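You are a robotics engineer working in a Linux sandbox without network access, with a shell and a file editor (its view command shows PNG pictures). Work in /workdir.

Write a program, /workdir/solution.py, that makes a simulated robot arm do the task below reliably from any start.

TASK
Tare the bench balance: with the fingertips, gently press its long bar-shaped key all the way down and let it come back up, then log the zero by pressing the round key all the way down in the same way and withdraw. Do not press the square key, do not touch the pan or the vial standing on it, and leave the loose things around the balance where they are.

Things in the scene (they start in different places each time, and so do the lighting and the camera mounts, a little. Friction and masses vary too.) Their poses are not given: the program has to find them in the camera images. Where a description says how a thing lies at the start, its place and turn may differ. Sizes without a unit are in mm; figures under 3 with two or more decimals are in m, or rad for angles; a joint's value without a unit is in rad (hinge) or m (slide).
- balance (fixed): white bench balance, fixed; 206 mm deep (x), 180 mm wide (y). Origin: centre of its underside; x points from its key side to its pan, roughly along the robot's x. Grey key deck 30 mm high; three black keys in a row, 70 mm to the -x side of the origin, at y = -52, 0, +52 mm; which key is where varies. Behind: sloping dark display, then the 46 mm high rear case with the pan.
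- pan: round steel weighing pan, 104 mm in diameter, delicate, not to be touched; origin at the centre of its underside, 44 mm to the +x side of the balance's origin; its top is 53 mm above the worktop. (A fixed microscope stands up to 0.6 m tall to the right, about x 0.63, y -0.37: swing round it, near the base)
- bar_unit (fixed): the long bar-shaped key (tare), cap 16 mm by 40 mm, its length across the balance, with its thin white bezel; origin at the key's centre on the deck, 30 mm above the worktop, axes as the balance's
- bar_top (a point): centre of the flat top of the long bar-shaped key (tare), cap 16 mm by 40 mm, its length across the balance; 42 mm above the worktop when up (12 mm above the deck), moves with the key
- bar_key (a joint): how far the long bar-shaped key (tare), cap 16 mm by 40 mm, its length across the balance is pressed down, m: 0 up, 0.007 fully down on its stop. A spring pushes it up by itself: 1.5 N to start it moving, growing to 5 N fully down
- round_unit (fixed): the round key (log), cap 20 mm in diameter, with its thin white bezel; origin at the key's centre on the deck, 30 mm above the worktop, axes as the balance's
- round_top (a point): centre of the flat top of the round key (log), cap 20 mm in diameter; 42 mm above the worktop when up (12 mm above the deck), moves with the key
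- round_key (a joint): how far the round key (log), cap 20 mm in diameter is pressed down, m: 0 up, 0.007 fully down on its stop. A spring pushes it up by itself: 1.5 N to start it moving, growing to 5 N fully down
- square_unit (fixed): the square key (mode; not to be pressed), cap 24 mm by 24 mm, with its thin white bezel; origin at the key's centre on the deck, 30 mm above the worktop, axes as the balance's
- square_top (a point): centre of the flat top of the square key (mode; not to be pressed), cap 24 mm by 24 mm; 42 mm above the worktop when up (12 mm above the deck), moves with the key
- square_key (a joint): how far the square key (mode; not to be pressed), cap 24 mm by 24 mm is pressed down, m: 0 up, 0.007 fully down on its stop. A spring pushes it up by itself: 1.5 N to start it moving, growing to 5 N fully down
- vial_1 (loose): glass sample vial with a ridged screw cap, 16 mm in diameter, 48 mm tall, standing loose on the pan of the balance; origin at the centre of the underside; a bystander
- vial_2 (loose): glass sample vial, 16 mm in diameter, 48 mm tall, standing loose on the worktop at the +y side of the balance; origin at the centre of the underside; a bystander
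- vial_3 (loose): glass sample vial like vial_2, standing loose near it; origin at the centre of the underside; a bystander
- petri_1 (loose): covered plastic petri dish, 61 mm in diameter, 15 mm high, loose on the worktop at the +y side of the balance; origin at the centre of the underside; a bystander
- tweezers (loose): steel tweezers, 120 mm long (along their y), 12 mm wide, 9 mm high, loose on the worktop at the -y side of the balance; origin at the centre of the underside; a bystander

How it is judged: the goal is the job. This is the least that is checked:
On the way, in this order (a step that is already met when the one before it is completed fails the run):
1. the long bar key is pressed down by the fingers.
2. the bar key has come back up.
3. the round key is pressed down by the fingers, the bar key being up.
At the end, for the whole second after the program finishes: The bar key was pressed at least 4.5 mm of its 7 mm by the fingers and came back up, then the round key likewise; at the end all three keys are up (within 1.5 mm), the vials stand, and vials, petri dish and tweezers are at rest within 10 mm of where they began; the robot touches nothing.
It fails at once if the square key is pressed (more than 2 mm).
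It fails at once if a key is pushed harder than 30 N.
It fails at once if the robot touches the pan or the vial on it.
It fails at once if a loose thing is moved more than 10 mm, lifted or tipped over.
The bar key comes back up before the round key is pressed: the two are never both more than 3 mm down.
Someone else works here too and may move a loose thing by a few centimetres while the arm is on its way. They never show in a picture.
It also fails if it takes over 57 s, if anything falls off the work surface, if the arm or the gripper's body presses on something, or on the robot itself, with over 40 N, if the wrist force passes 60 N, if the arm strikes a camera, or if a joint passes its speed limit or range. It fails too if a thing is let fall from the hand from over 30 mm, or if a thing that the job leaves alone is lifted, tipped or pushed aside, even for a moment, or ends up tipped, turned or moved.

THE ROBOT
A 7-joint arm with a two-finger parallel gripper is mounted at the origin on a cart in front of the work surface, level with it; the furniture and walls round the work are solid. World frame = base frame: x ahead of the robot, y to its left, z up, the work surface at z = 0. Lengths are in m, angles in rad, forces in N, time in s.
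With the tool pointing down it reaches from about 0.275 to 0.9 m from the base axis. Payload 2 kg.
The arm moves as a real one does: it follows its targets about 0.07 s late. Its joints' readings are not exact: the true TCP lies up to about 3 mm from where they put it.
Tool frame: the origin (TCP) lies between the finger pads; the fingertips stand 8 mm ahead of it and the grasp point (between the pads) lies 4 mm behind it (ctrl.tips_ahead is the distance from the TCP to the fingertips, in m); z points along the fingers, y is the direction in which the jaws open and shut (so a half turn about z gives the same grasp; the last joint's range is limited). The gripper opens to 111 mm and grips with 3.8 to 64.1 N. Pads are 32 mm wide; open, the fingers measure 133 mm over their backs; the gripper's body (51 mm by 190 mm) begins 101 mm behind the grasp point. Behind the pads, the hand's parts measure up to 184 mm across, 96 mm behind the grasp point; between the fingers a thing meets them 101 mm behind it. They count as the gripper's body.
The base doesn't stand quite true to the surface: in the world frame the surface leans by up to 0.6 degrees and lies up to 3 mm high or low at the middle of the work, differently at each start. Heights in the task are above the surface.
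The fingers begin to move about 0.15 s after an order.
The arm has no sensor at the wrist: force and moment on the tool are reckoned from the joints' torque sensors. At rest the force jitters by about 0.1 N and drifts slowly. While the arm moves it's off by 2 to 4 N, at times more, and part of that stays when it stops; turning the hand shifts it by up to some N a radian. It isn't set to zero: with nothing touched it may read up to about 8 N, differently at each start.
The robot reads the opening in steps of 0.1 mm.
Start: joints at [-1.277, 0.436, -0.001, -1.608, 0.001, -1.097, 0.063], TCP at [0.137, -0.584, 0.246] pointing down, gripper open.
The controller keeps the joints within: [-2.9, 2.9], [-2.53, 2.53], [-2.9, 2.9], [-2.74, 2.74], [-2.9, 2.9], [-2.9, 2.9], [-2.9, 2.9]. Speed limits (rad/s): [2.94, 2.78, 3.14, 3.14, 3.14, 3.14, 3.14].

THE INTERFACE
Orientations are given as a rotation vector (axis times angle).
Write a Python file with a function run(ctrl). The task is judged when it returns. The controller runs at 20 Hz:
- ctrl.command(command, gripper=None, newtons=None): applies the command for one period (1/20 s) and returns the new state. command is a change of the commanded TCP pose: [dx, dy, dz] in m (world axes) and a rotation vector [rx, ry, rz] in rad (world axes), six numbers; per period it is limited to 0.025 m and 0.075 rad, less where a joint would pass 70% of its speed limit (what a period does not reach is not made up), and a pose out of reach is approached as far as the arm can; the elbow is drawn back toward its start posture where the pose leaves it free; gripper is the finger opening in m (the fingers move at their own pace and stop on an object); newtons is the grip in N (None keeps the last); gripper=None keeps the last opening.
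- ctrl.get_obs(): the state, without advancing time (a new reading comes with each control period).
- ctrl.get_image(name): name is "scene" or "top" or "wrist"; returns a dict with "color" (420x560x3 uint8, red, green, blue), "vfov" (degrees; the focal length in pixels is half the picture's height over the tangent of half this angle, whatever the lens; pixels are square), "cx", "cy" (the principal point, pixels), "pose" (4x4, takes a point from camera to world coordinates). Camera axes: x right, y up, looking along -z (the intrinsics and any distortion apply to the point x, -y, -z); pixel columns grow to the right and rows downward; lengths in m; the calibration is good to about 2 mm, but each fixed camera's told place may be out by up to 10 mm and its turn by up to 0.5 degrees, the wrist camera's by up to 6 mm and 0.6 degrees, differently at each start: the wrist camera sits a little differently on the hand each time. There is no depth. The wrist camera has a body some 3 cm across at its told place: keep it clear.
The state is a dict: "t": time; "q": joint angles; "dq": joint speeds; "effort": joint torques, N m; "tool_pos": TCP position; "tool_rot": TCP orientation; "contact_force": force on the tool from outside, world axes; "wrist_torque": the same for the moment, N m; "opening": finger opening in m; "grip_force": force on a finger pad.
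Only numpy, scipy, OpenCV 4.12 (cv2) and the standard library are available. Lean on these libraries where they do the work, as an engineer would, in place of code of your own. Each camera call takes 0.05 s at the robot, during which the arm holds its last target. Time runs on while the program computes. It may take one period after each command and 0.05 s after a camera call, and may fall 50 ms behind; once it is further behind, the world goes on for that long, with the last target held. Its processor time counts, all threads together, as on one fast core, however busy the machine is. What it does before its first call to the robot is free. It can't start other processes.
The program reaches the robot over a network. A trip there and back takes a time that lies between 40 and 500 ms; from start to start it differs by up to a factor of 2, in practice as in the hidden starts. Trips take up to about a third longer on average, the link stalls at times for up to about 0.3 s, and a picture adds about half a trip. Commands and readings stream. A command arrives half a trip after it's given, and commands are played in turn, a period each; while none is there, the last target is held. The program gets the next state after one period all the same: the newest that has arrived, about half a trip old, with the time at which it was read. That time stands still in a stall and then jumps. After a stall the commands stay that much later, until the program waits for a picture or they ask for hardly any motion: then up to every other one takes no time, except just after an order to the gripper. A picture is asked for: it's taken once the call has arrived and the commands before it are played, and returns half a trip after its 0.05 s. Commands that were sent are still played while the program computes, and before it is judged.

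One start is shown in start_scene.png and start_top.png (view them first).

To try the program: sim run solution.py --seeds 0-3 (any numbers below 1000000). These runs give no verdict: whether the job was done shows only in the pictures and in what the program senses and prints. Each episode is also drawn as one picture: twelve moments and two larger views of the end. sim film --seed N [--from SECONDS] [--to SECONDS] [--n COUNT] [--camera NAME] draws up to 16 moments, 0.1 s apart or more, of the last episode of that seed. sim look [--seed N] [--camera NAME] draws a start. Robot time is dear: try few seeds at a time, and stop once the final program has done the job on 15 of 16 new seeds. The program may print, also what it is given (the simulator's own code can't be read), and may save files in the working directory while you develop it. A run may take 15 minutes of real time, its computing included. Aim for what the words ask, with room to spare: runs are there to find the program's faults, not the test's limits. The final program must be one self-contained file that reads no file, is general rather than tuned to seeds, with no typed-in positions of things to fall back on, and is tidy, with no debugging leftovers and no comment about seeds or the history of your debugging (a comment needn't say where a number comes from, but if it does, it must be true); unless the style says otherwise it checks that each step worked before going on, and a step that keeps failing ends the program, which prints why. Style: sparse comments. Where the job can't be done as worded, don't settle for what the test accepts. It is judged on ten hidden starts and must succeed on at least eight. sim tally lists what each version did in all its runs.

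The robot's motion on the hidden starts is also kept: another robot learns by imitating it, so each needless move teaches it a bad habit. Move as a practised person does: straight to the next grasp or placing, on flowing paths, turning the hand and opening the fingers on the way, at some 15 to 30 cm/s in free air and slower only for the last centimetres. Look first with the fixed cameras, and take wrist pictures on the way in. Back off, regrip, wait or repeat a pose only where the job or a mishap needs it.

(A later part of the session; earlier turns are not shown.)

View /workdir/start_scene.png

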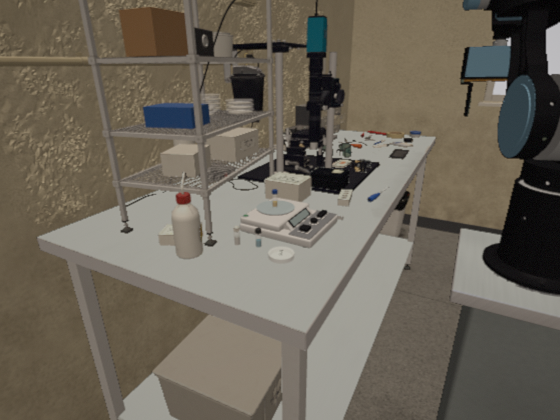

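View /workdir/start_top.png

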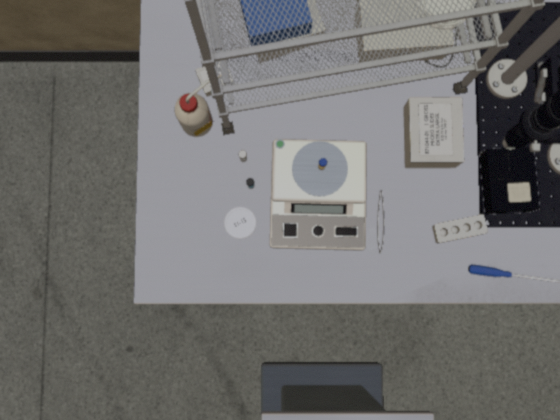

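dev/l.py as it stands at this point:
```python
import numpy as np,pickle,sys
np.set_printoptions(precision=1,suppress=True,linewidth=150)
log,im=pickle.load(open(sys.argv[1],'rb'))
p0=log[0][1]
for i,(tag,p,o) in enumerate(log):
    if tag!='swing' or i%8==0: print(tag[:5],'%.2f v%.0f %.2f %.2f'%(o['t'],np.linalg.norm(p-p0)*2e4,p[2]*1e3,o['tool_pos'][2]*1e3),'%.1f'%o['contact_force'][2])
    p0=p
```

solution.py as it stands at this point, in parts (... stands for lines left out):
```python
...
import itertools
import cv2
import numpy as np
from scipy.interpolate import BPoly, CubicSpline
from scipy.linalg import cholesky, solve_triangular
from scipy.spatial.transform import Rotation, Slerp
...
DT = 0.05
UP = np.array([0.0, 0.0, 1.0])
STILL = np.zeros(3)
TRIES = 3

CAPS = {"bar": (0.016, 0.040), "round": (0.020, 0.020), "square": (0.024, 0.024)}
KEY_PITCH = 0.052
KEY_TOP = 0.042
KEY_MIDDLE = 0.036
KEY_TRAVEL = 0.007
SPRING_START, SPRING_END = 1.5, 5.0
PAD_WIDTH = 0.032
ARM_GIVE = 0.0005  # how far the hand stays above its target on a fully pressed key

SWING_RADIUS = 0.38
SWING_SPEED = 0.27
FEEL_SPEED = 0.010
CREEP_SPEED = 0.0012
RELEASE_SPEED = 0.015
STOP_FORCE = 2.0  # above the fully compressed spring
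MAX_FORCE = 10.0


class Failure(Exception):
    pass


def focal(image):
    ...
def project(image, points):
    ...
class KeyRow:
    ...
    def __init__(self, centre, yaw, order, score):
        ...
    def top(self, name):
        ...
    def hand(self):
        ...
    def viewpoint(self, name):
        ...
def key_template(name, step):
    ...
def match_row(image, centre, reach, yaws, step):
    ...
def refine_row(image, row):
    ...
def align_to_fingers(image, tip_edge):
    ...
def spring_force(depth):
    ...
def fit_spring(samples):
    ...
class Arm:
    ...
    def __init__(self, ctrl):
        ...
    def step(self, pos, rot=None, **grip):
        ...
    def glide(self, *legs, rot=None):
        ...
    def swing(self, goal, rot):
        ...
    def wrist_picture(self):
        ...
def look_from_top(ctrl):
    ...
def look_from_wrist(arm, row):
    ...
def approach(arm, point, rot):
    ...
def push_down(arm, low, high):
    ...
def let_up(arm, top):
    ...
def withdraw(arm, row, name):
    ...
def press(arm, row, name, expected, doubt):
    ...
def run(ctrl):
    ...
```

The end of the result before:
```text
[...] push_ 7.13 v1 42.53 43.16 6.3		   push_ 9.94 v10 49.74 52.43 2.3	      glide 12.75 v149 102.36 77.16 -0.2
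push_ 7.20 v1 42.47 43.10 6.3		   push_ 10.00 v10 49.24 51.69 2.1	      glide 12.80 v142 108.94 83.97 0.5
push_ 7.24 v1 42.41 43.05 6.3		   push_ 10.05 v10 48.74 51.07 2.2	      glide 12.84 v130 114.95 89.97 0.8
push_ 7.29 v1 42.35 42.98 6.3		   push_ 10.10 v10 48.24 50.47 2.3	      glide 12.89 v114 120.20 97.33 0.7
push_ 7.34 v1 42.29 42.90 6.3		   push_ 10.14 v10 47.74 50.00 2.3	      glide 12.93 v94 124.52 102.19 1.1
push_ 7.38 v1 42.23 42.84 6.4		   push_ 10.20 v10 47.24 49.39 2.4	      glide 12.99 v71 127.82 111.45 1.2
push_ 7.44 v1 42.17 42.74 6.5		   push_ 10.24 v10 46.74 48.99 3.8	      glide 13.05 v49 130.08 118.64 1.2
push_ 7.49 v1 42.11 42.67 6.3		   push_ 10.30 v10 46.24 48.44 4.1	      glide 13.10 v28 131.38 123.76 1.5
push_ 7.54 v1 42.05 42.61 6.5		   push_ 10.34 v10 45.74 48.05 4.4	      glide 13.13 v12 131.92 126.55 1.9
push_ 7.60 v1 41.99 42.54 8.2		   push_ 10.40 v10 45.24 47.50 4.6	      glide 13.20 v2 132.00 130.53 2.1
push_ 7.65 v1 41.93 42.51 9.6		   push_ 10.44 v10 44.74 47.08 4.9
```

```bash
cd /workdir; for f in $(ls dev/c_* | tail -2); do python3 dev/l.py $f | grep -B22 -A7 'let_u.* v5 ' ; done | pr -4 -t -w 150
```

View /workdir/pics/film_12_46.png

```text
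push_ 6.89 v10 42.99 46.90 6.4	     push_ 10.78 v10 44.01 48.33 4.2	  push_ 6.67 v3 42.85 46.78 3.9	       push_ 11.38 v1 43.18 45.06 4.8
push_ 6.92 v10 42.49 46.59 6.6	     push_ 10.82 v10 43.51 47.79 4.3	  push_ 6.93 v2 42.75 44.72 4.6	       push_ 11.43 v1 43.12 44.59 5.4
push_ 6.98 v10 41.99 46.03 6.4	     push_ 10.87 v10 43.01 47.30 6.0	  push_ 6.98 v1 42.69 44.72 4.8	       push_ 11.48 v1 43.06 44.17 5.4
push_ 7.03 v10 41.49 45.54 6.7	     push_ 10.93 v10 42.51 46.71 6.4	  push_ 7.03 v1 42.63 44.72 4.7	       push_ 11.53 v1 43.00 43.95 5.7
push_ 7.09 v7 41.14 44.95 7.1	     push_ 10.98 v10 42.01 46.16 6.5	  push_ 7.09 v1 42.57 44.69 4.8	       push_ 11.58 v1 42.94 43.83 5.9
push_ 7.11 v5 40.89 44.78 7.2	     push_ 11.03 v10 41.51 45.68 6.9	  push_ 7.13 v1 42.51 44.52 4.8	       push_ 11.63 v1 42.88 43.78 5.8
push_ 7.19 v3 40.74 43.94 7.7	     push_ 11.07 v8 41.09 45.35 7.2	  push_ 7.18 v1 42.45 44.16 4.8	       push_ 11.67 v1 42.82 43.76 5.9
push_ 7.23 v2 40.62 43.52 8.1	     push_ 11.13 v6 40.81 44.68 7.7	  push_ 7.23 v1 42.39 43.77 5.0	       push_ 11.74 v1 42.76 43.72 5.9
push_ 7.28 v1 40.55 43.01 8.3	     push_ 11.17 v4 40.63 44.35 7.7	  push_ 7.28 v1 42.33 43.44 5.4	       push_ 11.78 v1 42.70 43.68 5.9
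push_ 7.33 v1 40.49 42.51 8.7	     push_ 11.23 v3 40.50 43.67 8.0	  push_ 7.33 v1 42.27 43.22 5.5	       push_ 11.83 v1 42.64 43.60 5.8
push_ 7.38 v1 40.43 42.09 8.9	     push_ 11.28 v2 40.42 43.15 8.0	  push_ 7.39 v1 42.21 43.10 5.6	       push_ 11.88 v1 42.58 43.55 5.8
push_ 7.43 v1 40.37 41.53 9.2	     push_ 11.32 v1 40.36 42.81 8.1	  push_ 7.42 v1 42.15 43.08 5.8	       push_ 11.93 v1 42.52 43.46 6.0
push_ 7.46 v1 40.31 41.31 9.2	     push_ 11.38 v1 40.30 42.14 8.6	  push_ 7.48 v1 42.09 43.05 5.7	       push_ 11.99 v1 42.46 43.38 6.1
push_ 7.51 v1 40.25 40.97 9.7	     push_ 11.44 v1 40.24 41.56 9.2	  push_ 7.53 v1 42.03 43.03 5.7	       push_ 12.02 v1 42.40 43.34 6.0
push_ 7.59 v1 40.19 40.67 9.9	     push_ 11.48 v1 40.18 41.21 9.4	  push_ 7.58 v1 41.97 43.00 5.6	       push_ 12.07 v1 42.34 43.28 5.9
push_ 7.64 v1 40.13 40.60 10.0	     push_ 11.53 v1 40.12 40.88 9.4	  push_ 7.63 v1 41.91 42.93 5.8	       push_ 12.13 v1 42.28 43.20 6.0
push_ 7.67 v1 40.07 40.58 9.9	     push_ 11.58 v1 40.06 40.67 9.5	  push_ 7.69 v1 41.85 42.85 5.9	       push_ 12.18 v1 42.22 43.15 5.9
push_ 7.72 v1 40.01 40.57 10.0	     push_ 11.63 v1 40.00 40.56 9.6	  push_ 7.72 v1 41.79 42.80 6.0	       push_ 12.23 v1 42.16 43.09 5.9
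push_ 7.76 v1 39.95 40.55 9.9	     push_ 11.67 v1 39.94 40.51 9.7	  push_ 7.78 v1 41.73 42.71 6.0	       push_ 12.28 v1 42.10 43.05 5.9
push_ 7.83 v1 39.89 40.49 10.0	     push_ 11.73 v1 39.88 40.48 10.3	  push_ 7.83 v1 41.67 42.65 7.7	       push_ 12.32 v1 42.04 43.01 5.9
push_ 7.88 v1 39.83 40.41 10.0	     push_ 11.78 v1 39.82 40.47 11.1	  push_ 7.88 v1 41.61 42.62 9.2	       push_ 12.38 v1 41.98 42.96 7.4
push_ 7.93 v1 39.77 40.36 12.6	     push_ 11.84 v1 39.76 40.45 12.2	  let_u 7.93 v5 41.86 42.60 10.0       push_ 12.43 v1 41.92 42.94 8.3
let_u 7.97 v5 40.02 40.34 13.6	     let_u 11.88 v5 40.01 40.43 13.0	  let_u 7.98 v10 42.36 42.60 10.4      let_u 12.48 v5 42.17 42.93 9.1
let_u 8.03 v10 40.52 40.33 14.6	     let_u 11.93 v10 40.51 40.41 14.1	  let_u 8.03 v15 43.11 42.58 11.4      let_u 12.53 v10 42.67 42.92 9.7
let_u 8.08 v15 41.27 40.32 15.2	     let_u 11.98 v15 41.26 40.40 14.4	  let_u 8.08 v15 43.86 42.57 12.3      let_u 12.58 v15 43.42 42.90 10.5
let_u 8.12 v15 42.02 40.30 15.9	     let_u 12.03 v15 42.01 40.39 15.1	  let_u 8.13 v15 44.61 42.54 13.4      let_u 12.63 v15 44.17 42.89 11.4
let_u 8.18 v15 42.77 40.28 17.2	     let_u 12.07 v15 42.76 40.38 16.0	  let_u 8.17 v15 45.36 42.53 14.0      let_u 12.68 v15 44.92 42.88 12.3
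let_u 8.22 v15 43.52 40.27 17.9	     let_u 12.11 v15 43.51 40.37 16.4	  let_u 8.22 v15 46.11 42.52 14.7      let_u 12.72 v15 45.67 42.86 12.9
let_u 8.28 v15 44.27 40.25 18.8	     let_u 12.18 v15 44.26 40.35 17.5	  let_u 8.28 v15 46.86 42.51 15.5      let_u 12.78 v15 46.42 42.85 13.8
let_u 8.33 v15 45.02 40.27 17.8	     let_u 12.22 v15 45.01 40.35 17.5	  --				       let_u 12.83 v15 47.17 42.84 14.5
--				     push_ 6.67 v4 42.99 46.78 3.9
```

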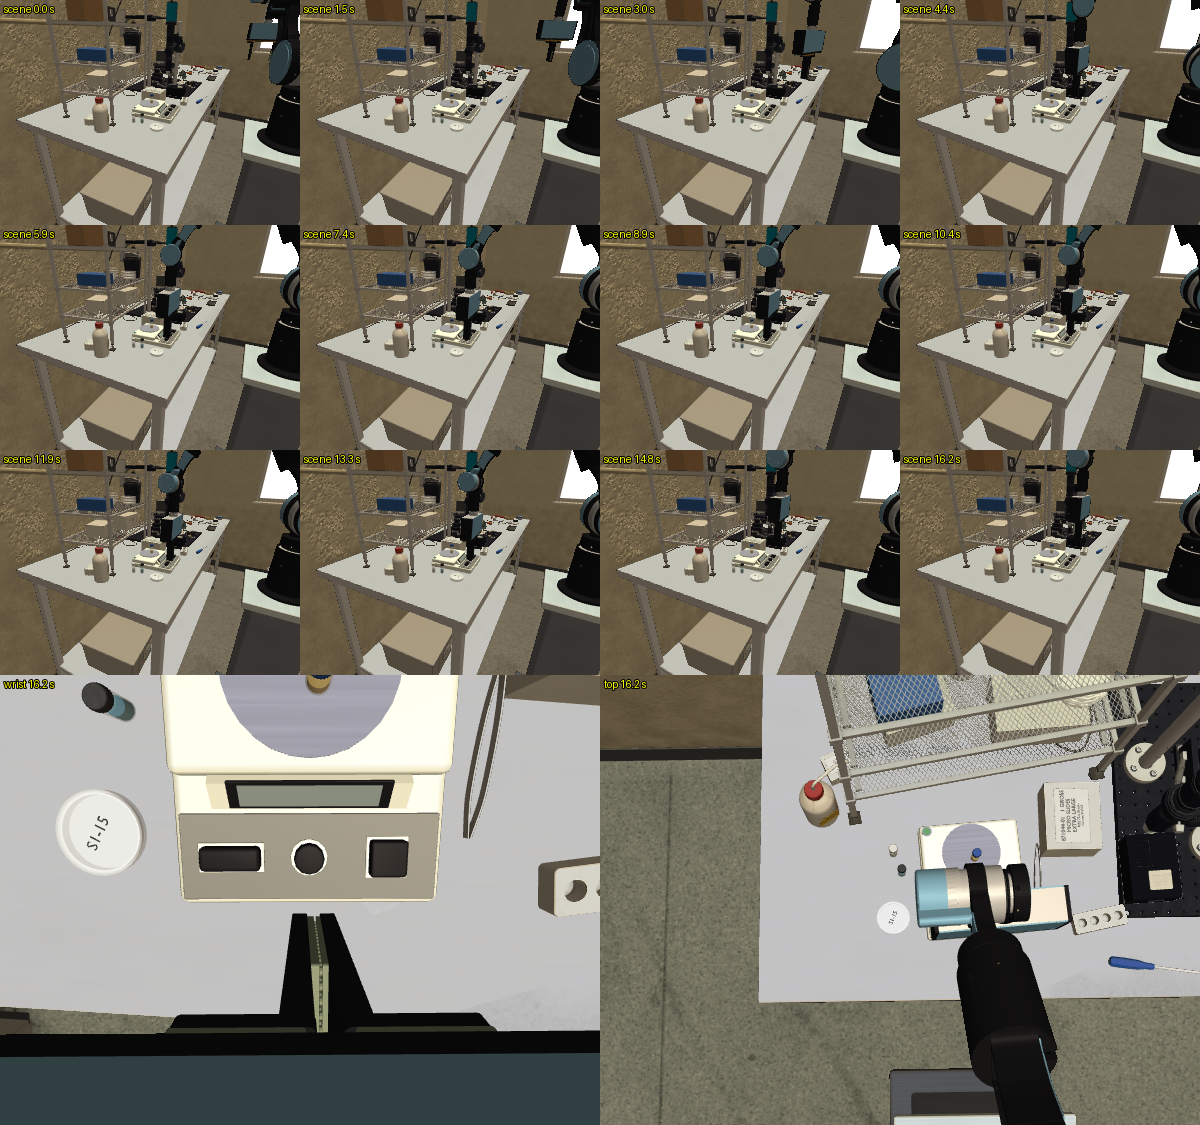

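```bash
cd /workdir; sed -i 's/^CREEP_SPEED = 0.0012/CREEP_SPEED = 0.0008/; s/^KEY_MIDDLE = 0.036/KEY_MIDDLE = 0.036  # halfway between bezel and cap top/; s/^MAX_FORCE = 10.0/MAX_FORCE = 10.0  # while the spring has not been recognised/' solution.py; cat solution.py; sim run solution.py --seeds 1000-1003
```

```text
"""Tare the bench balance: press its bar key, then its round key, with shut fingertips."""
import itertools

import cv2
import numpy as np
from scipy.interpolate import BPoly, CubicSpline
from scipy.linalg import cholesky, solve_triangular
from scipy.spatial.transform import Rotation, Slerp

cv2.setNumThreads(1)

DT = 0.05
UP = np.array([0.0, 0.0, 1.0])
STILL = np.zeros(3)
TRIES = 3

CAPS = {"bar": (0.016, 0.040), "round": (0.020, 0.020), "square": (0.024, 0.024)}
KEY_PITCH = 0.052
KEY_TOP = 0.042
KEY_MIDDLE = 0.036  # halfway between bezel and cap top
KEY_TRAVEL = 0.007
SPRING_START, SPRING_END = 1.5, 5.0
PAD_WIDTH = 0.032
ARM_GIVE = 0.0005  # how far the hand stays above its target on a fully pressed key

SWING_RADIUS = 0.38
SWING_SPEED = 0.27
FEEL_SPEED = 0.010
CREEP_SPEED = 0.0008
RELEASE_SPEED = 0.015
STOP_FORCE = 2.0  # above the fully compressed spring
MAX_FORCE = 10.0  # while the spring has not been recognised


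class Failure(Exception):
    pass


def focal(image):
    return image["color"].shape[0] / 2 / np.tan(np.radians(image["vfov"]) / 2)


def project(image, points):
    p = (points - image["pose"][:3, 3]) @ image["pose"][:3, :3]
    scale = focal(image) / p[..., 2]
    return np.stack([image["cx"] - scale * p[..., 0], image["cy"] + scale * p[..., 1]], -1)


class KeyRow:
    """The three keys: the middle one's place, the balance's yaw, their order along its y."""

    def __init__(self, centre, yaw, order, score):
        self.centre, self.yaw, self.order, self.score = centre, yaw, order, score
        self.turn = Rotation.from_euler("z", yaw)

    def top(self, name):
        side = self.turn.apply([0, KEY_PITCH * (self.order.index(name) - 1), 0])
        return np.r_[self.centre[:2], KEY_TOP] + side

    def hand(self):
        return self.turn * Rotation.from_euler("x", np.pi)

    def viewpoint(self, name):
        """Above the key and short of it, so that the fingers hide none of the row."""
        return self.top(name) + self.turn.apply([-0.03, 0, 0.09])


def key_template(name, step):
    """A black cap in a white bezel on the grey deck, from above."""
    fine = 8
    shape = (2 * int(0.018 / step) + 1, 2 * int(0.025 / step) + 1)
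    x, y = np.meshgrid(*[(np.arange(n * fine) - (n * fine - 1) / 2) * step / fine for n in shape],
                       indexing="ij")
    a, b = np.array(CAPS[name]) / 2
    outside = np.hypot(x, y) - a if name == "round" else np.maximum(abs(x) - a, abs(y) - b)
    shade = np.select([outside < 0, outside < 0.003], [0.15, 1.0], 0.6).astype(np.float32)
    shade = cv2.resize(shade, shape[::-1], interpolation=cv2.INTER_AREA)
    return cv2.GaussianBlur(shade, (0, 0), 0.0012 / step)


def match_row(image, centre, reach, yaws, step):
    """The best match of the key row over place, yaw and order, in the rectified picture."""
    grey = cv2.cvtColor(image["color"], cv2.COLOR_RGB2GRAY).astype(np.float32)
    templates = {name: key_template(name, step) for name in CAPS}
    half_rows, half_cols = np.array(templates["bar"].shape) // 2
    n, gap = int(reach / step), round(KEY_PITCH / step)
    corners = np.float32([[0, 0], [0, 2 * n], [2 * n, 2 * n], [2 * n, 0]])
    best = None
    for yaw in yaws:
        to_world = step * Rotation.from_euler("z", yaw).as_matrix()[:, [1, 0]].T
        pixels = project(image, centre + (corners - n) @ to_world)
        warp = cv2.getPerspectiveTransform(pixels.astype(np.float32), corners)
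        flat = cv2.warpPerspective(grey, warp, (2 * n + 1, 2 * n + 1))
        fits = {name: cv2.matchTemplate(flat, template, cv2.TM_CCOEFF_NORMED)
                for name, template in templates.items()}
        for order in itertools.permutations(CAPS):
            right, middle, left = (fits[name] for name in order)
            fit = (right[:, :-2 * gap] + middle[:, gap:-gap] + left[:, 2 * gap:]) / 3
            _, score, _, (col, row) = cv2.minMaxLoc(fit)
            if best is None or score > best.score:
                offset = np.array([col + gap + half_cols - n, row + half_rows - n]) @ to_world
                best = KeyRow(centre + offset, yaw, order, score)
    return best


def refine_row(image, row):
    return match_row(image, row.centre, 0.11, row.yaw + np.radians(np.arange(-3, 4)), 0.001)


def align_to_fingers(image, tip_edge):
    """The wrist picture with its camera shifted so that tip_edge falls on the fingertips seen."""
    reach, above, below, side = 26, 8, 24, 30
    x, y = np.meshgrid(np.arange(-side, side + 1), np.arange(-above, below + 1))
    prongs = (y >= 0) & (abs(x) >= 7) & (abs(x) <= 20 + 0.2 * y)
    expected = project(image, tip_edge)
    u, v = np.round(expected).astype(int) - reach
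    bright = cv2.GaussianBlur(image["color"].max(axis=2).astype(np.float32), (0, 0), 0.8)
    window = bright[v - above:v + 2 * reach + below + 1, u - side:u + 2 * reach + side + 1]
    black = float(np.percentile(window[-below:], 10))
    fit = cv2.matchTemplate(np.clip(window, black, black + 30), (~prongs).astype(np.float32),
                            cv2.TM_CCOEFF_NORMED)
    _, score, _, (col, row) = cv2.minMaxLoc(fit)
    if score < 0.55:
        print("The fingertips were not made out; using the wrist camera's told place.")
        return image
    pose = image["pose"].copy()
    depth = (pose[:3, 3] - tip_edge) @ pose[:3, 2]
    right, down = ([u + col, v + row - 0.5] - expected) * depth / focal(image)
    pose[:3, 3] -= pose[:3, :3] @ [right, -down, 0]
    return dict(image, pose=pose)


def spring_force(depth):
    return (depth > 0) * (SPRING_START + (SPRING_END - SPRING_START) * depth / KEY_TRAVEL)


def fit_spring(samples):
    """From (height, force) samples, the likeliest and the highest plausible height at which
    the key's spring acts. The force reading's zero is taken to wander as a random walk."""
    z, force = np.array(samples[-80:]).T
    tops = np.arange(z.min(), z.max() + 0.001, 0.00005)
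    index = np.arange(len(z))
    noise = 0.15 ** 2 * np.eye(len(z)) + 0.15 ** 2 * np.minimum.outer(index, index) + 20.0 ** 2
    rest = force[:, None] - spring_force(tops - z[:, None])
    cost = np.sum(solve_triangular(cholesky(noise, lower=True), rest, lower=True) ** 2, axis=0)
    return np.mean(tops[cost < cost.min() + 1]), np.max(tops[cost < cost.min() + 8])


class Arm:
    """Keeps the commanded pose and velocity, so that each move flows out of the last."""

    def __init__(self, ctrl):
        self.ctrl = ctrl
        self.state = ctrl.get_obs()
        self.pos = np.array(self.state["tool_pos"])
        self.rot = Rotation.from_rotvec(self.state["tool_rot"])
        self.vel = STILL
        self.samples = []

    def step(self, pos, rot=None, **grip):
        """Command one period; True if a new reading came."""
        rot = self.rot if rot is None else rot
        state = self.ctrl.command(np.r_[pos - self.pos, (rot * self.rot.inv()).as_rotvec()], **grip)
        fresh = state["t"] > self.state["t"]
        self.state, self.vel, self.pos, self.rot = state, (pos - self.pos) / DT, pos, rot
        if fresh:
            self.samples.append((state["tool_pos"][2], state["contact_force"][2]))
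        return fresh

    def glide(self, *legs, rot=None):
        """Pass smoothly through legs of (seconds, position, velocity)."""
        times = np.cumsum([0] + [round(leg[0] / DT) for leg in legs]) * DT
        knots = [[self.pos, self.vel, STILL]] + [[pos, vel, STILL] for _, pos, vel in legs]
        path = BPoly.from_derivatives(times, knots)
        turn = Slerp([0, 1], Rotation.concatenate([self.rot, self.rot if rot is None else rot]))
        for share in np.linspace(0, 1, round(times[-1] / DT) + 1)[1:]:
            self.step(path(share * times[-1]), turn(share ** 2 * (3 - 2 * share)))

    def swing(self, goal, rot):
        """Swing round near the base to goal, turning the hand and shutting the fingers."""
        bearing = np.mean([np.arctan2(p[1], p[0]) for p in (self.pos, goal)])
        via = np.array([SWING_RADIUS * np.cos(bearing), SWING_RADIUS * np.sin(bearing),
                        max(self.pos[2], goal[2]) - 0.02])
        points = np.array([self.pos, via, goal])
        along = np.r_[0, np.cumsum(np.linalg.norm(np.diff(points, axis=0), axis=1))]
        path = CubicSpline(along / along[-1], points)
        turn = Slerp([0, 1], Rotation.concatenate([self.rot, rot]))
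        speeds = np.convolve(np.ones(round(along[-1] / SWING_SPEED / DT)), np.hanning(18)[1:-1])
        shares = np.minimum(np.cumsum(speeds) / speeds.sum(), 1)
        self.step(path(shares[0]), turn(shares[0]), gripper=0.0, newtons=5.0)
        for share in shares[1:]:
            self.step(path(share), turn(share))

    def wrist_picture(self):
        image = self.ctrl.get_image("wrist")
        self.state, self.vel = self.ctrl.get_obs(), STILL
        for _ in range(40):
            if (np.linalg.norm(self.state["tool_pos"] - self.pos) < 0.003
                    and self.state["opening"] < 0.003):
                break
            self.step(self.pos)
        else:
            raise Failure("the hand did not arrive above the keys with its fingers shut")
        tip_edge = self.state["tool_pos"] + Rotation.from_rotvec(self.state["tool_rot"]).apply(
            [PAD_WIDTH / 2, 0, self.ctrl.tips_ahead])
        return align_to_fingers(image, tip_edge)


def look_from_top(ctrl):
    for _ in range(TRIES):
        image = ctrl.get_image("top")
        eye, axis = image["pose"][:3, 3], image["pose"][:3, 2]
        centre = eye + axis * (KEY_MIDDLE - eye[2]) / axis[2]
        row = match_row(image, centre, 0.36, np.radians(np.arange(-60, 61, 5)), 0.002)
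        row = refine_row(image, row)
        if row.score > 0.7:
            return row
    raise Failure("the keys were not found in the top picture")


def look_from_wrist(arm, row):
    for _ in range(TRIES):
        seen = refine_row(arm.wrist_picture(), row)
        if seen.score > 0.55 and seen.order == row.order:
            return seen
    raise Failure("the wrist picture did not confirm the keys")


def approach(arm, point, rot):
    """Move over point and come down on it, arriving at the feeling speed."""
    gap = point - arm.pos
    seconds = 0.7 + 4.5 * np.linalg.norm(gap)
    if gap[2] < -0.03:
        arm.glide((seconds, point, -UP * FEEL_SPEED), rot=rot)
    else:
        crest = arm.pos + gap / 2
        crest[2] = max(arm.pos[2], point[2]) + 0.012
        arm.glide((seconds / 2, crest, 1.875 * gap * [1, 1, 0] / seconds),
                  (seconds / 2, point, -UP * FEEL_SPEED), rot=rot)


def push_down(arm, low, high):
    """Feel for the key's top between the TCP heights low and high, and brake ahead of its stop,
    which is too stiff to meet at speed over a lagging link.
    Returns the TCP height of first touch, or None unless the key is fully down."""
    arm.samples = arm.samples[-1:]
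    z, force = arm.samples[0]
    limit = force + MAX_FORCE
    top = highest = high
    on_spring, fresh = False, True
    while force < limit and arm.pos[2] > low - KEY_TRAVEL - 0.002:
        if not on_spring:
            top, highest = fit_spring(arm.samples)
            on_spring = top - z > 0.7 * KEY_TRAVEL
            if on_spring:
                zero = np.mean([f - spring_force(top - h) for h, f in arm.samples[-4:]])
                limit = zero + SPRING_END + STOP_FORCE
        room = arm.pos[2] - (min(highest, high) - KEY_TRAVEL - ARM_GIVE)
        speed = np.clip(room / 0.15, CREEP_SPEED if fresh else 0, FEEL_SPEED)
        fresh = arm.step(arm.pos - UP * speed * DT)
        z, force = arm.samples[-1]
    if on_spring and force >= limit and abs(top - z - KEY_TRAVEL) < 0.0015:
        return top
    return None


def let_up(arm, top):
    """Rise with the key until clear of it; True if its spring was felt all the way up."""
    arm.samples = arm.samples[-1:]
    while arm.samples[-1][0] < top + 0.002:
        if arm.pos[2] > top + 0.03:
            return False
        speed = min(max(arm.vel[2], 0) + RELEASE_SPEED / 3, RELEASE_SPEED)
        arm.step(arm.pos + UP * speed * DT)
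    rising = [(z, force) for z, force in arm.samples if z > top - 0.8 * KEY_TRAVEL]
    return fit_spring(rising)[1] > top - 0.0015


def withdraw(arm, row, name):
    if arm.vel[2] <= 0:
        arm.glide((0.6, arm.pos + UP * 0.015, UP * 0.04))
    arm.glide((1.0, row.viewpoint(name), STILL))


def press(arm, row, name, expected, doubt):
    """Press a key fully and let it up. The TCP height of first touch is within doubt of expected.
    Returns the row as last seen and the height felt."""
    for attempt in range(TRIES):
        if attempt:
            row = look_from_wrist(arm, row)
        approach(arm, np.r_[row.top(name)[:2], expected + doubt + 0.002], row.hand())
        top = push_down(arm, expected - doubt, expected + doubt)
        bottom = arm.samples[-1][0]
        if top is None:
            print(f"The {name} key was not felt to go down to its stop.")
        elif not let_up(arm, top):
            print(f"The {name} key was not felt to come back up.")
        else:
            print(f"The {name} key went down {1000 * (top - bottom):.1f} mm and came back up.")
            return row, top
        withdraw(arm, row, name)
    raise Failure(f"pressing the {name} key failed {TRIES} times")


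def run(ctrl):
    try:
        row = look_from_top(ctrl)
        arm = Arm(ctrl)
        arm.swing(row.viewpoint("bar"), row.hand())
        row = look_from_wrist(arm, row)
        row, top = press(arm, row, "bar", KEY_TOP + ctrl.tips_ahead, doubt=0.007)
        row, _ = press(arm, row, "round", top, doubt=0.003)
        withdraw(arm, row, "round")
    except Failure as failure:
        print(f"Stopped: {failure}.")
seed 1000: ran (15.13 s, 0.17 s of it while the program computed)
  peaks (forces smoothed over 0.04 s; joint_speed as a share of its limit): {'wrist_N': 10.27, 'joint_speed': 0.19}
  printed:
    The bar key went down 7.3 mm and came back up.
    The round key went down 7.2 mm and came back up.
seed 1001: ran (16.77 s, 0.17 s of it while the program computed)
  peaks (forces smoothed over 0.04 s; joint_speed as a share of its limit): {'wrist_N': 11.09, 'joint_speed': 0.19}
  printed:
    The bar key went down 7.1 mm and came back up.
    The round key went down 7.0 mm and came back up.
seed 1002: ran (15.14 s, 0.17 s of it while the program computed)
  peaks (forces smoothed over 0.04 s; joint_speed as a share of its limit): {'wrist_N': 10.26, 'joint_speed': 0.18}
  printed:
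    The bar key went down 7.2 mm and came back up.
    The round key went down 7.1 mm and came back up.
seed 1003: ran (16.87 s, 0.16 s of it while the program computed)
  peaks (forces smoothed over 0.04 s; joint_speed as a share of its limit): {'wrist_N': 10.02, 'joint_speed': 0.18}
  printed:
    The bar key went down 7.3 mm and came back up.
    The round key went down 7.2 mm and came back up.
seed 1000 drawn, picture: /workdir/pics/film_16_1000.png
seed 1001 drawn, picture: /workdir/pics/film_16_1001.png
seed 1002 drawn, picture: /workdir/pics/film_16_1002.png
seed 1003 drawn, picture: /workdir/pics/film_16_1003.png
4 run
```

```bash
cd /workdir; python3 - <<'E'
s=open('solution.py').read()
def rep(a,b):
    global s
    assert s.count(a)==1,a
    s=s.replace(a,b)
rep('''    arm.samples = arm.samples[-1:]
    z, force = arm.samples[0]
''','''    start = arm.pos[2] + 0.001  # late readings from above here belong to the fast approach
    arm.samples = arm.samples[-1:]
    z, force = arm.samples[0]
''')
rep('''        if not on_spring:
            top, highest = fit_spring(arm.samples)
''','''        if z < start and not on_spring:
            top, highest = fit_spring([(h, f) for h, f in arm.samples if h < start])
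''')
open('solution.py','w').write(s)
E
sim run solution.py --seeds 2000-2007 | grep -v -e printed -e drawn
```

```text
seed 2000: ran (15.92 s, 0.17 s of it while the program computed)
  peaks (forces smoothed over 0.04 s; joint_speed as a share of its limit): {'wrist_N': 10.7, 'joint_speed': 0.2}
    The bar key went down 7.2 mm and came back up.
    The round key went down 7.0 mm and came back up.
seed 2001: ran (17.25 s, 0.18 s of it while the program computed)
  peaks (forces smoothed over 0.04 s; joint_speed as a share of its limit): {'wrist_N': 10.3, 'joint_speed': 0.19}
    The bar key went down 7.3 mm and came back up.
    The round key went down 7.2 mm and came back up.
seed 2002: ran (14.75 s, 0.18 s of it while the program computed)
  peaks (forces smoothed over 0.04 s; joint_speed as a share of its limit): {'wrist_N': 8.83, 'joint_speed': 0.18}
    The bar key went down 6.9 mm and came back up.
    The round key went down 6.8 mm and came back up.
seed 2003: ran (15.72 s, 0.15 s of it while the program computed)
  peaks (forces smoothed over 0.04 s; joint_speed as a share of its limit): {'wrist_N': 10.28, 'joint_speed': 0.19}
    The bar key went down 6.7 mm and came back up.
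    The round key went down 7.0 mm and came back up.
seed 2004: ran (15.5 s, 0.15 s of it while the program computed)
  peaks (forces smoothed over 0.04 s; joint_speed as a share of its limit): {'wrist_N': 12.21, 'joint_speed': 0.17}
    The bar key went down 6.6 mm and came back up.
    The round key went down 7.4 mm and came back up.
seed 2005: ran (15.46 s, 0.15 s of it while the program computed)
  peaks (forces smoothed over 0.04 s; joint_speed as a share of its limit): {'wrist_N': 9.59, 'joint_speed': 0.18}
    The bar key went down 6.9 mm and came back up.
    The round key went down 7.2 mm and came back up.
seed 2006: ran (16.51 s, 0.16 s of it while the program computed)
  peaks (forces smoothed over 0.04 s; joint_speed as a share of its limit): {'wrist_N': 10.09, 'joint_speed': 0.19}
    The bar key went down 7.1 mm and came back up.
    The round key went down 7.0 mm and came back up.
seed 2007: ran (15.58 s, 0.17 s of it while the program computed)
  peaks (forces smoothed over 0.04 s; joint_speed as a share of its limit): {'wrist_N': 8.77, 'joint_speed': 0.2}
    The bar key went down 7.2 mm and came back up.
    The round key went down 7.3 mm and came back up.
8 run
```

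```bash
cd /workdir; sim run solution.py --seeds 2008-2015 | grep -v -e printed -e drawn; sim tally; python3 - <<'E'
import cv2,glob,numpy as np
for k,b in enumerate((2000,2008)):
    T=[]
    for s in range(b,b+8):
        i=cv2.imread(glob.glob(f'pics/film_*_{s}.png')[0])
        T.append(np.hstack([cv2.resize(i[30:200,30:230],(353,300)),cv2.resize(i[675:],(800,300),interpolation=cv2.INTER_AREA)]))
    cv2.imwrite(f'dev/e{k}.png',np.vstack([np.hstack(T[i:i+2]) for i in range(0,8,2)]))
E
sim film --seed 2004 --from 4.4 --to 13.4 --n 16 --camera wrist
```

View /workdir/dev/e0.png

View /workdir/dev/e1.png

```text
seed 2008: ran (15.87 s, 0.16 s of it while the program computed)
  peaks (forces smoothed over 0.04 s; joint_speed as a share of its limit): {'wrist_N': 10.47, 'joint_speed': 0.18}
    The bar key went down 7.2 mm and came back up.
    The round key went down 7.1 mm and came back up.
seed 2009: ran (16.12 s, 0.16 s of it while the program computed)
  peaks (forces smoothed over 0.04 s; joint_speed as a share of its limit): {'wrist_N': 11.06, 'joint_speed': 0.18}
    The bar key went down 7.2 mm and came back up.
    The round key went down 7.2 mm and came back up.
seed 2010: ran (16.86 s, 0.17 s of it while the program computed)
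  peaks (forces smoothed over 0.04 s; joint_speed as a share of its limit): {'wrist_N': 10.22, 'joint_speed': 0.19}
    The bar key went down 7.0 mm and came back up.
    The round key went down 6.9 mm and came back up.
seed 2011: ran (16.1 s, 0.17 s of it while the program computed)
  peaks (forces smoothed over 0.04 s; joint_speed as a share of its limit): {'wrist_N': 9.41, 'joint_speed': 0.18}
    The bar key went down 7.2 mm and came back up.
    The round key went down 7.1 mm and came back up.
seed 2012: ran (15.98 s, 0.16 s of it while the program computed)
  peaks (forces smoothed over 0.04 s; joint_speed as a share of its limit): {'wrist_N': 11.01, 'joint_speed': 0.19}
    The bar key went down 7.4 mm and came back up.
    The round key went down 6.7 mm and came back up.
seed 2013: ran (14.63 s, 0.16 s of it while the program computed)
  peaks (forces smoothed over 0.04 s; joint_speed as a share of its limit): {'wrist_N': 11.44, 'joint_speed': 0.18}
    The bar key went down 7.0 mm and came back up.
    The round key went down 7.0 mm and came back up.
seed 2014: ran (14.9 s, 0.17 s of it while the program computed)
  peaks (forces smoothed over 0.04 s; joint_speed as a share of its limit): {'wrist_N': 9.43, 'joint_speed': 0.18}
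    The bar key went down 7.1 mm and came back up.
    The round key went down 6.9 mm and came back up.
seed 2015: ran (14.93 s, 0.16 s of it while the program computed)
  peaks (forces smoothed over 0.04 s; joint_speed as a share of its limit): {'wrist_N': 9.91, 'joint_speed': 0.18}
    The bar key went down 7.1 mm and came back up.
    The round key went down 7.4 mm and came back up.
8 run
version 1, probe.py: 2 runs, on seeds 0-1; peak wrist force 0 N, highest fall 0 mm, largest shift of a thing to be left alone 0 mm
version 2, probe.py: 2 runs, on seeds 0-1; peak wrist force 1 N, highest fall 0 mm, largest shift of a thing to be left alone 0 mm
version 3, probe.py: 2 runs, on seeds 2-3; peak wrist force 24 N, highest fall 0 mm, largest shift of a thing to be left alone 0 mm
version 4, logged.py: 3 runs, on seeds 4-6; peak wrist force 12 N, highest fall 0 mm, largest shift of a thing to be left alone 0 mm
version 5, logged.py: 3 runs, on seeds 24,34,46; peak wrist force 14 N, highest fall 0 mm, largest shift of a thing to be left alone 0 mm
version 6, solution.py: 4 runs, on seeds 1000-1003; peak wrist force 11 N, highest fall 0 mm, largest shift of a thing to be left alone 0 mm
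version 7, solution.py as it stands: 16 runs, on seeds 2000-2015; peak wrist force 12 N, highest fall 0 mm, largest shift of a thing to be left alone 0 mm
picture: /workdir/pics/part_0_2004.png
```

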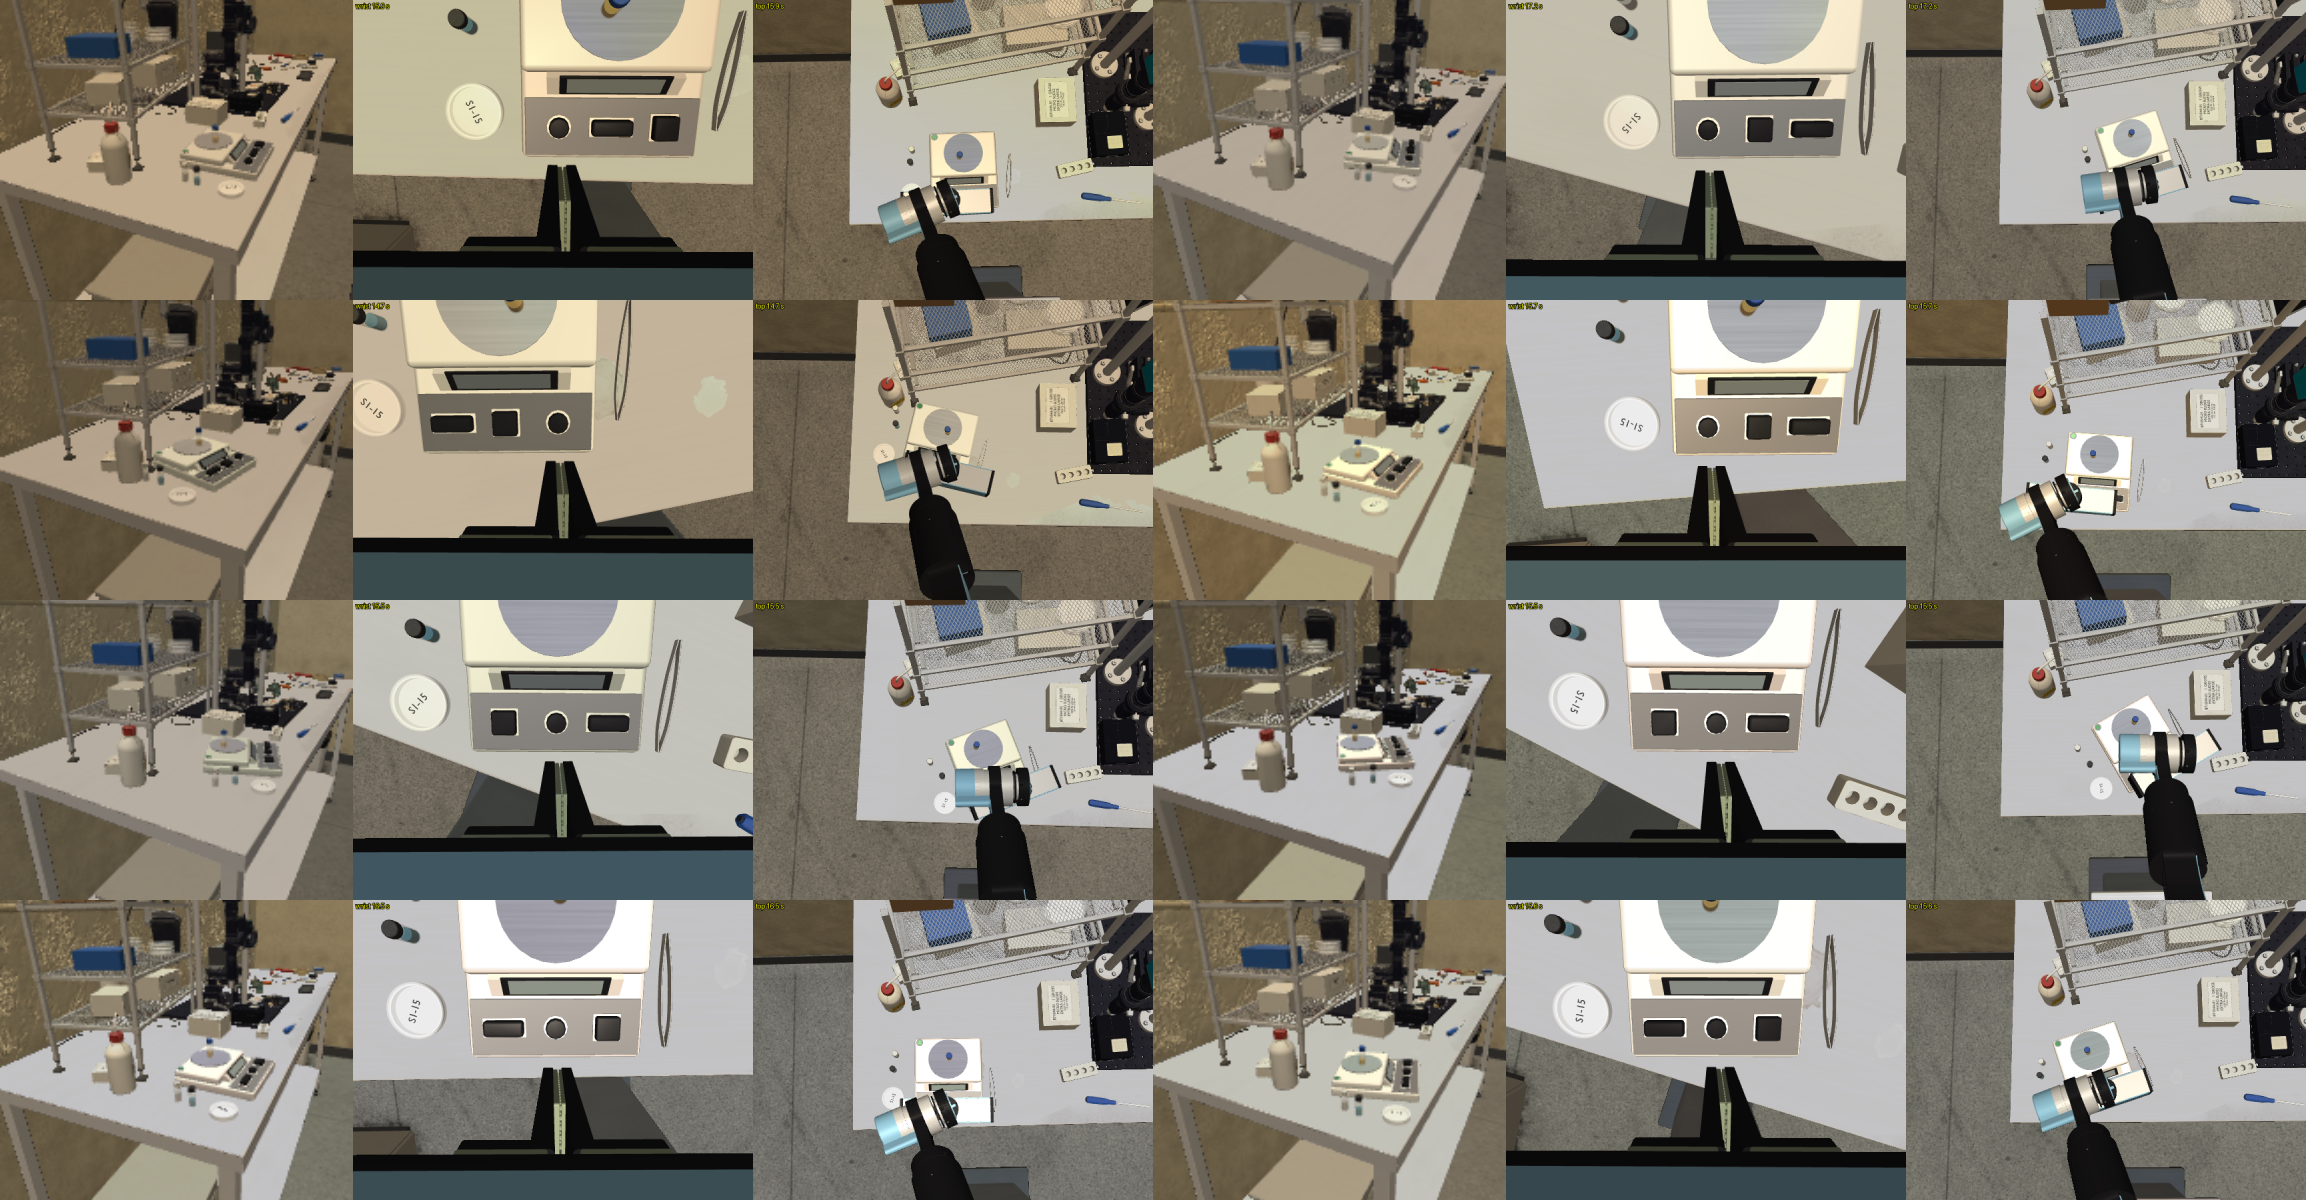

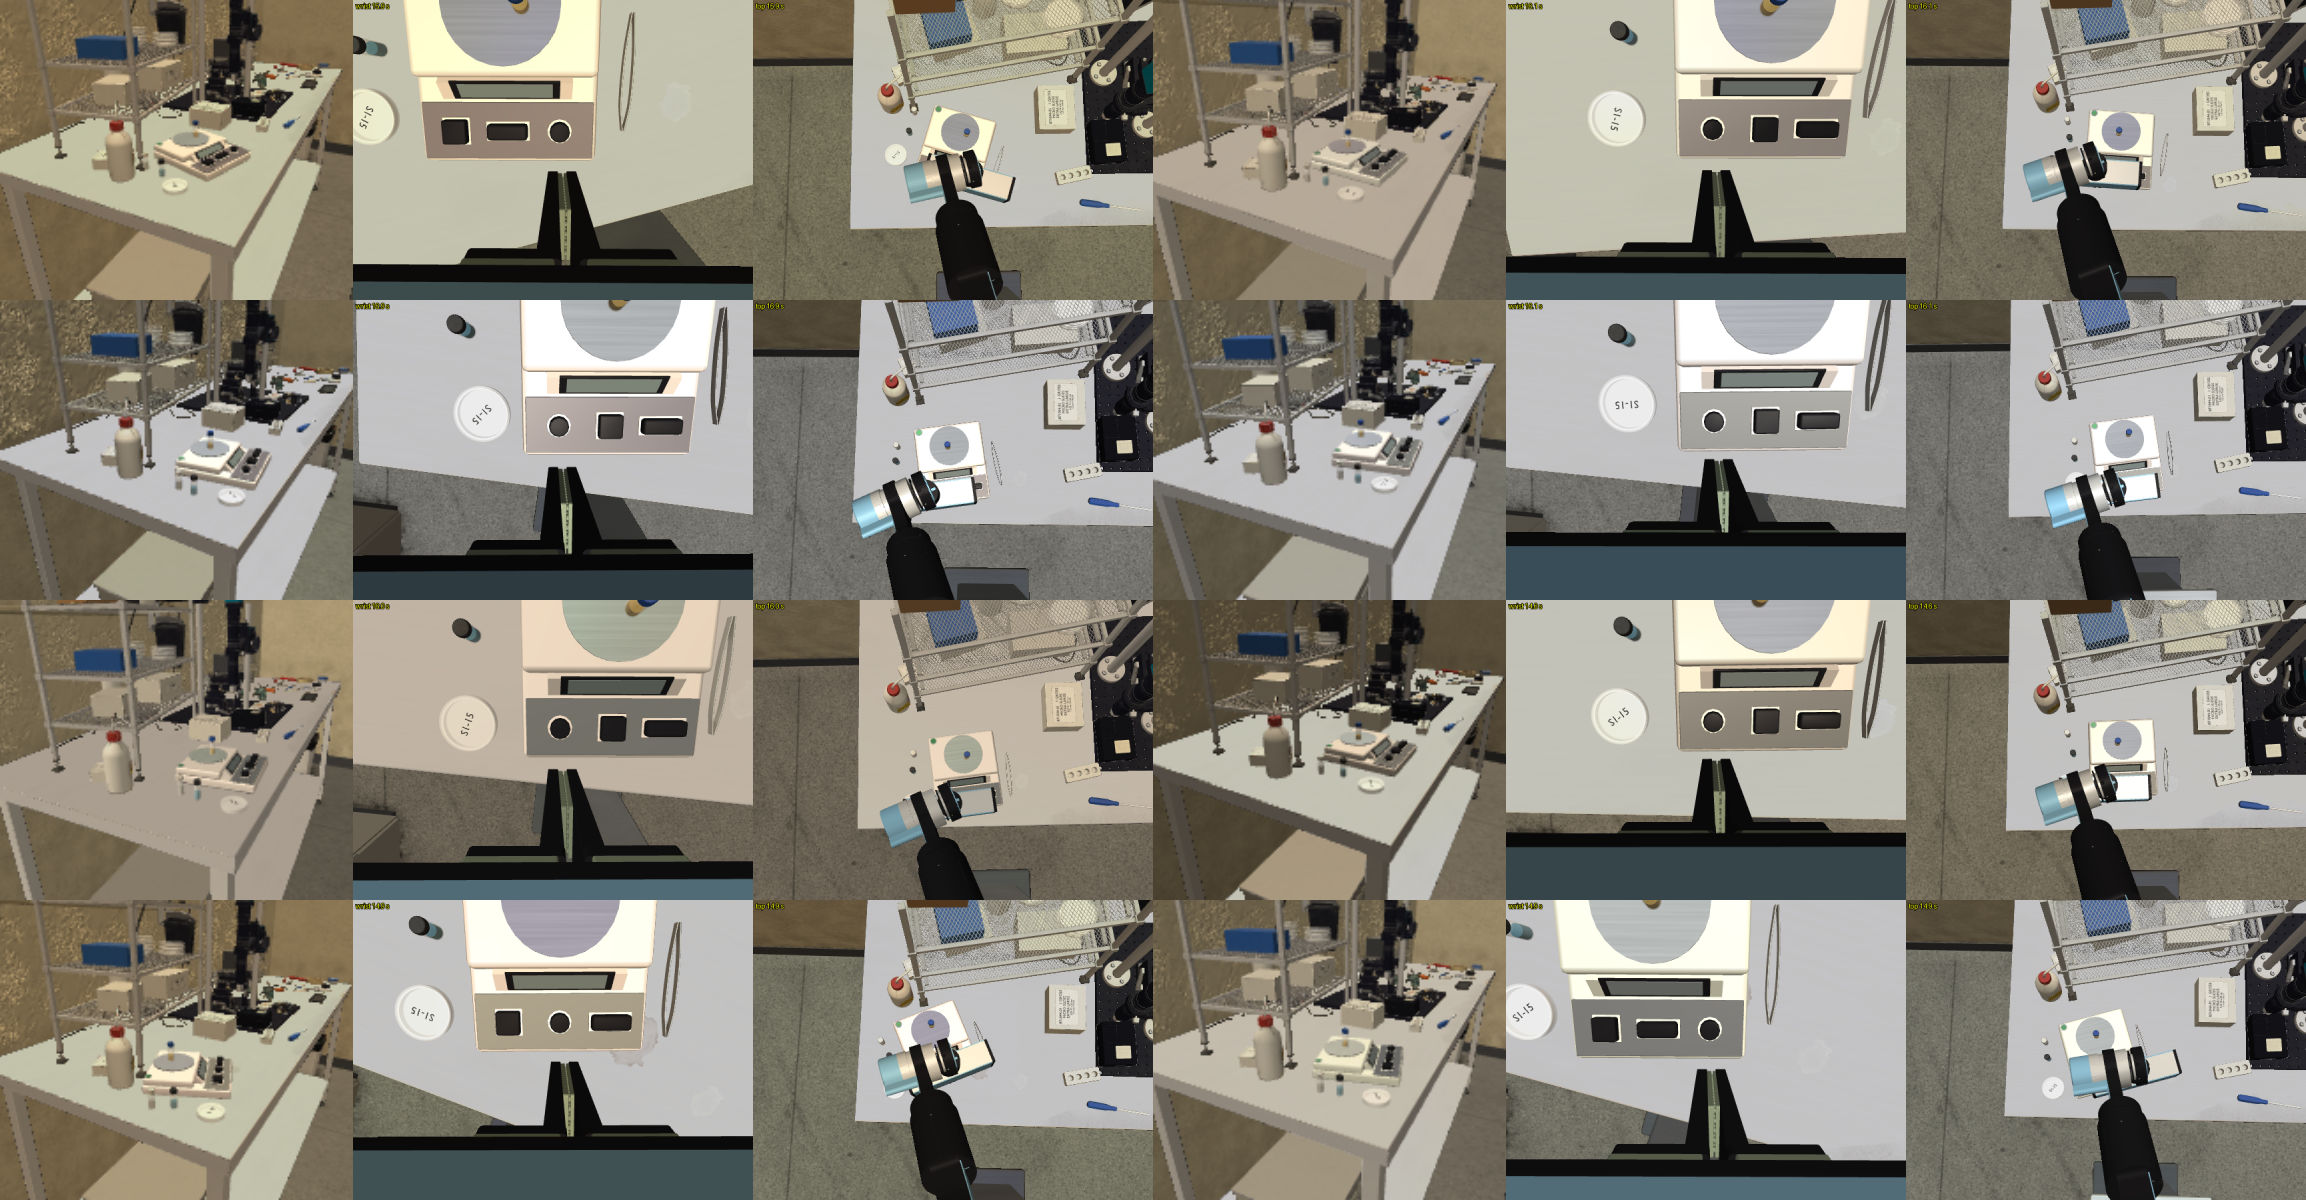

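View /workdir/pics/part_0_2004.png

```bash
cd /workdir; rm -rf probe.py logged.py __pycache__; ls
```

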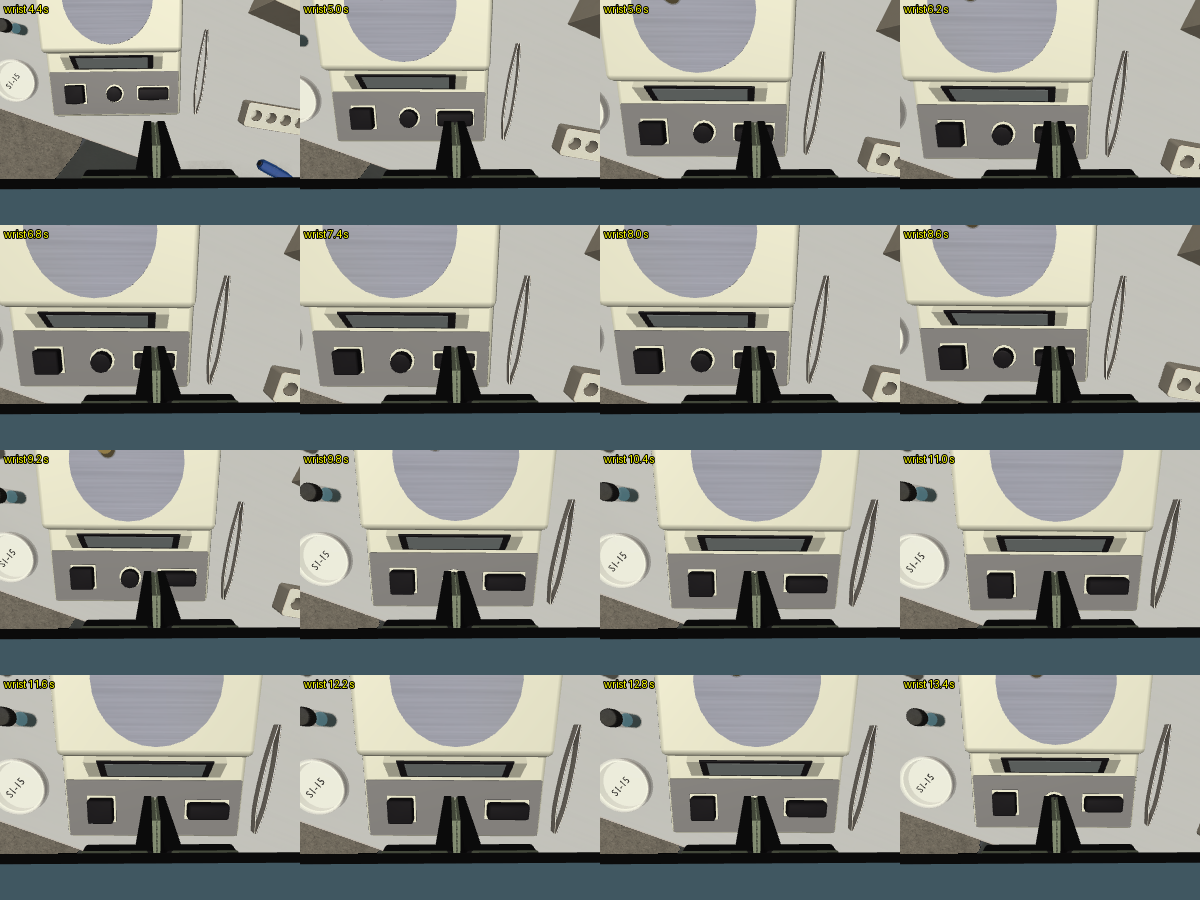

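```text
dev
pics
solution.py
start_scene.png
start_top.png
```

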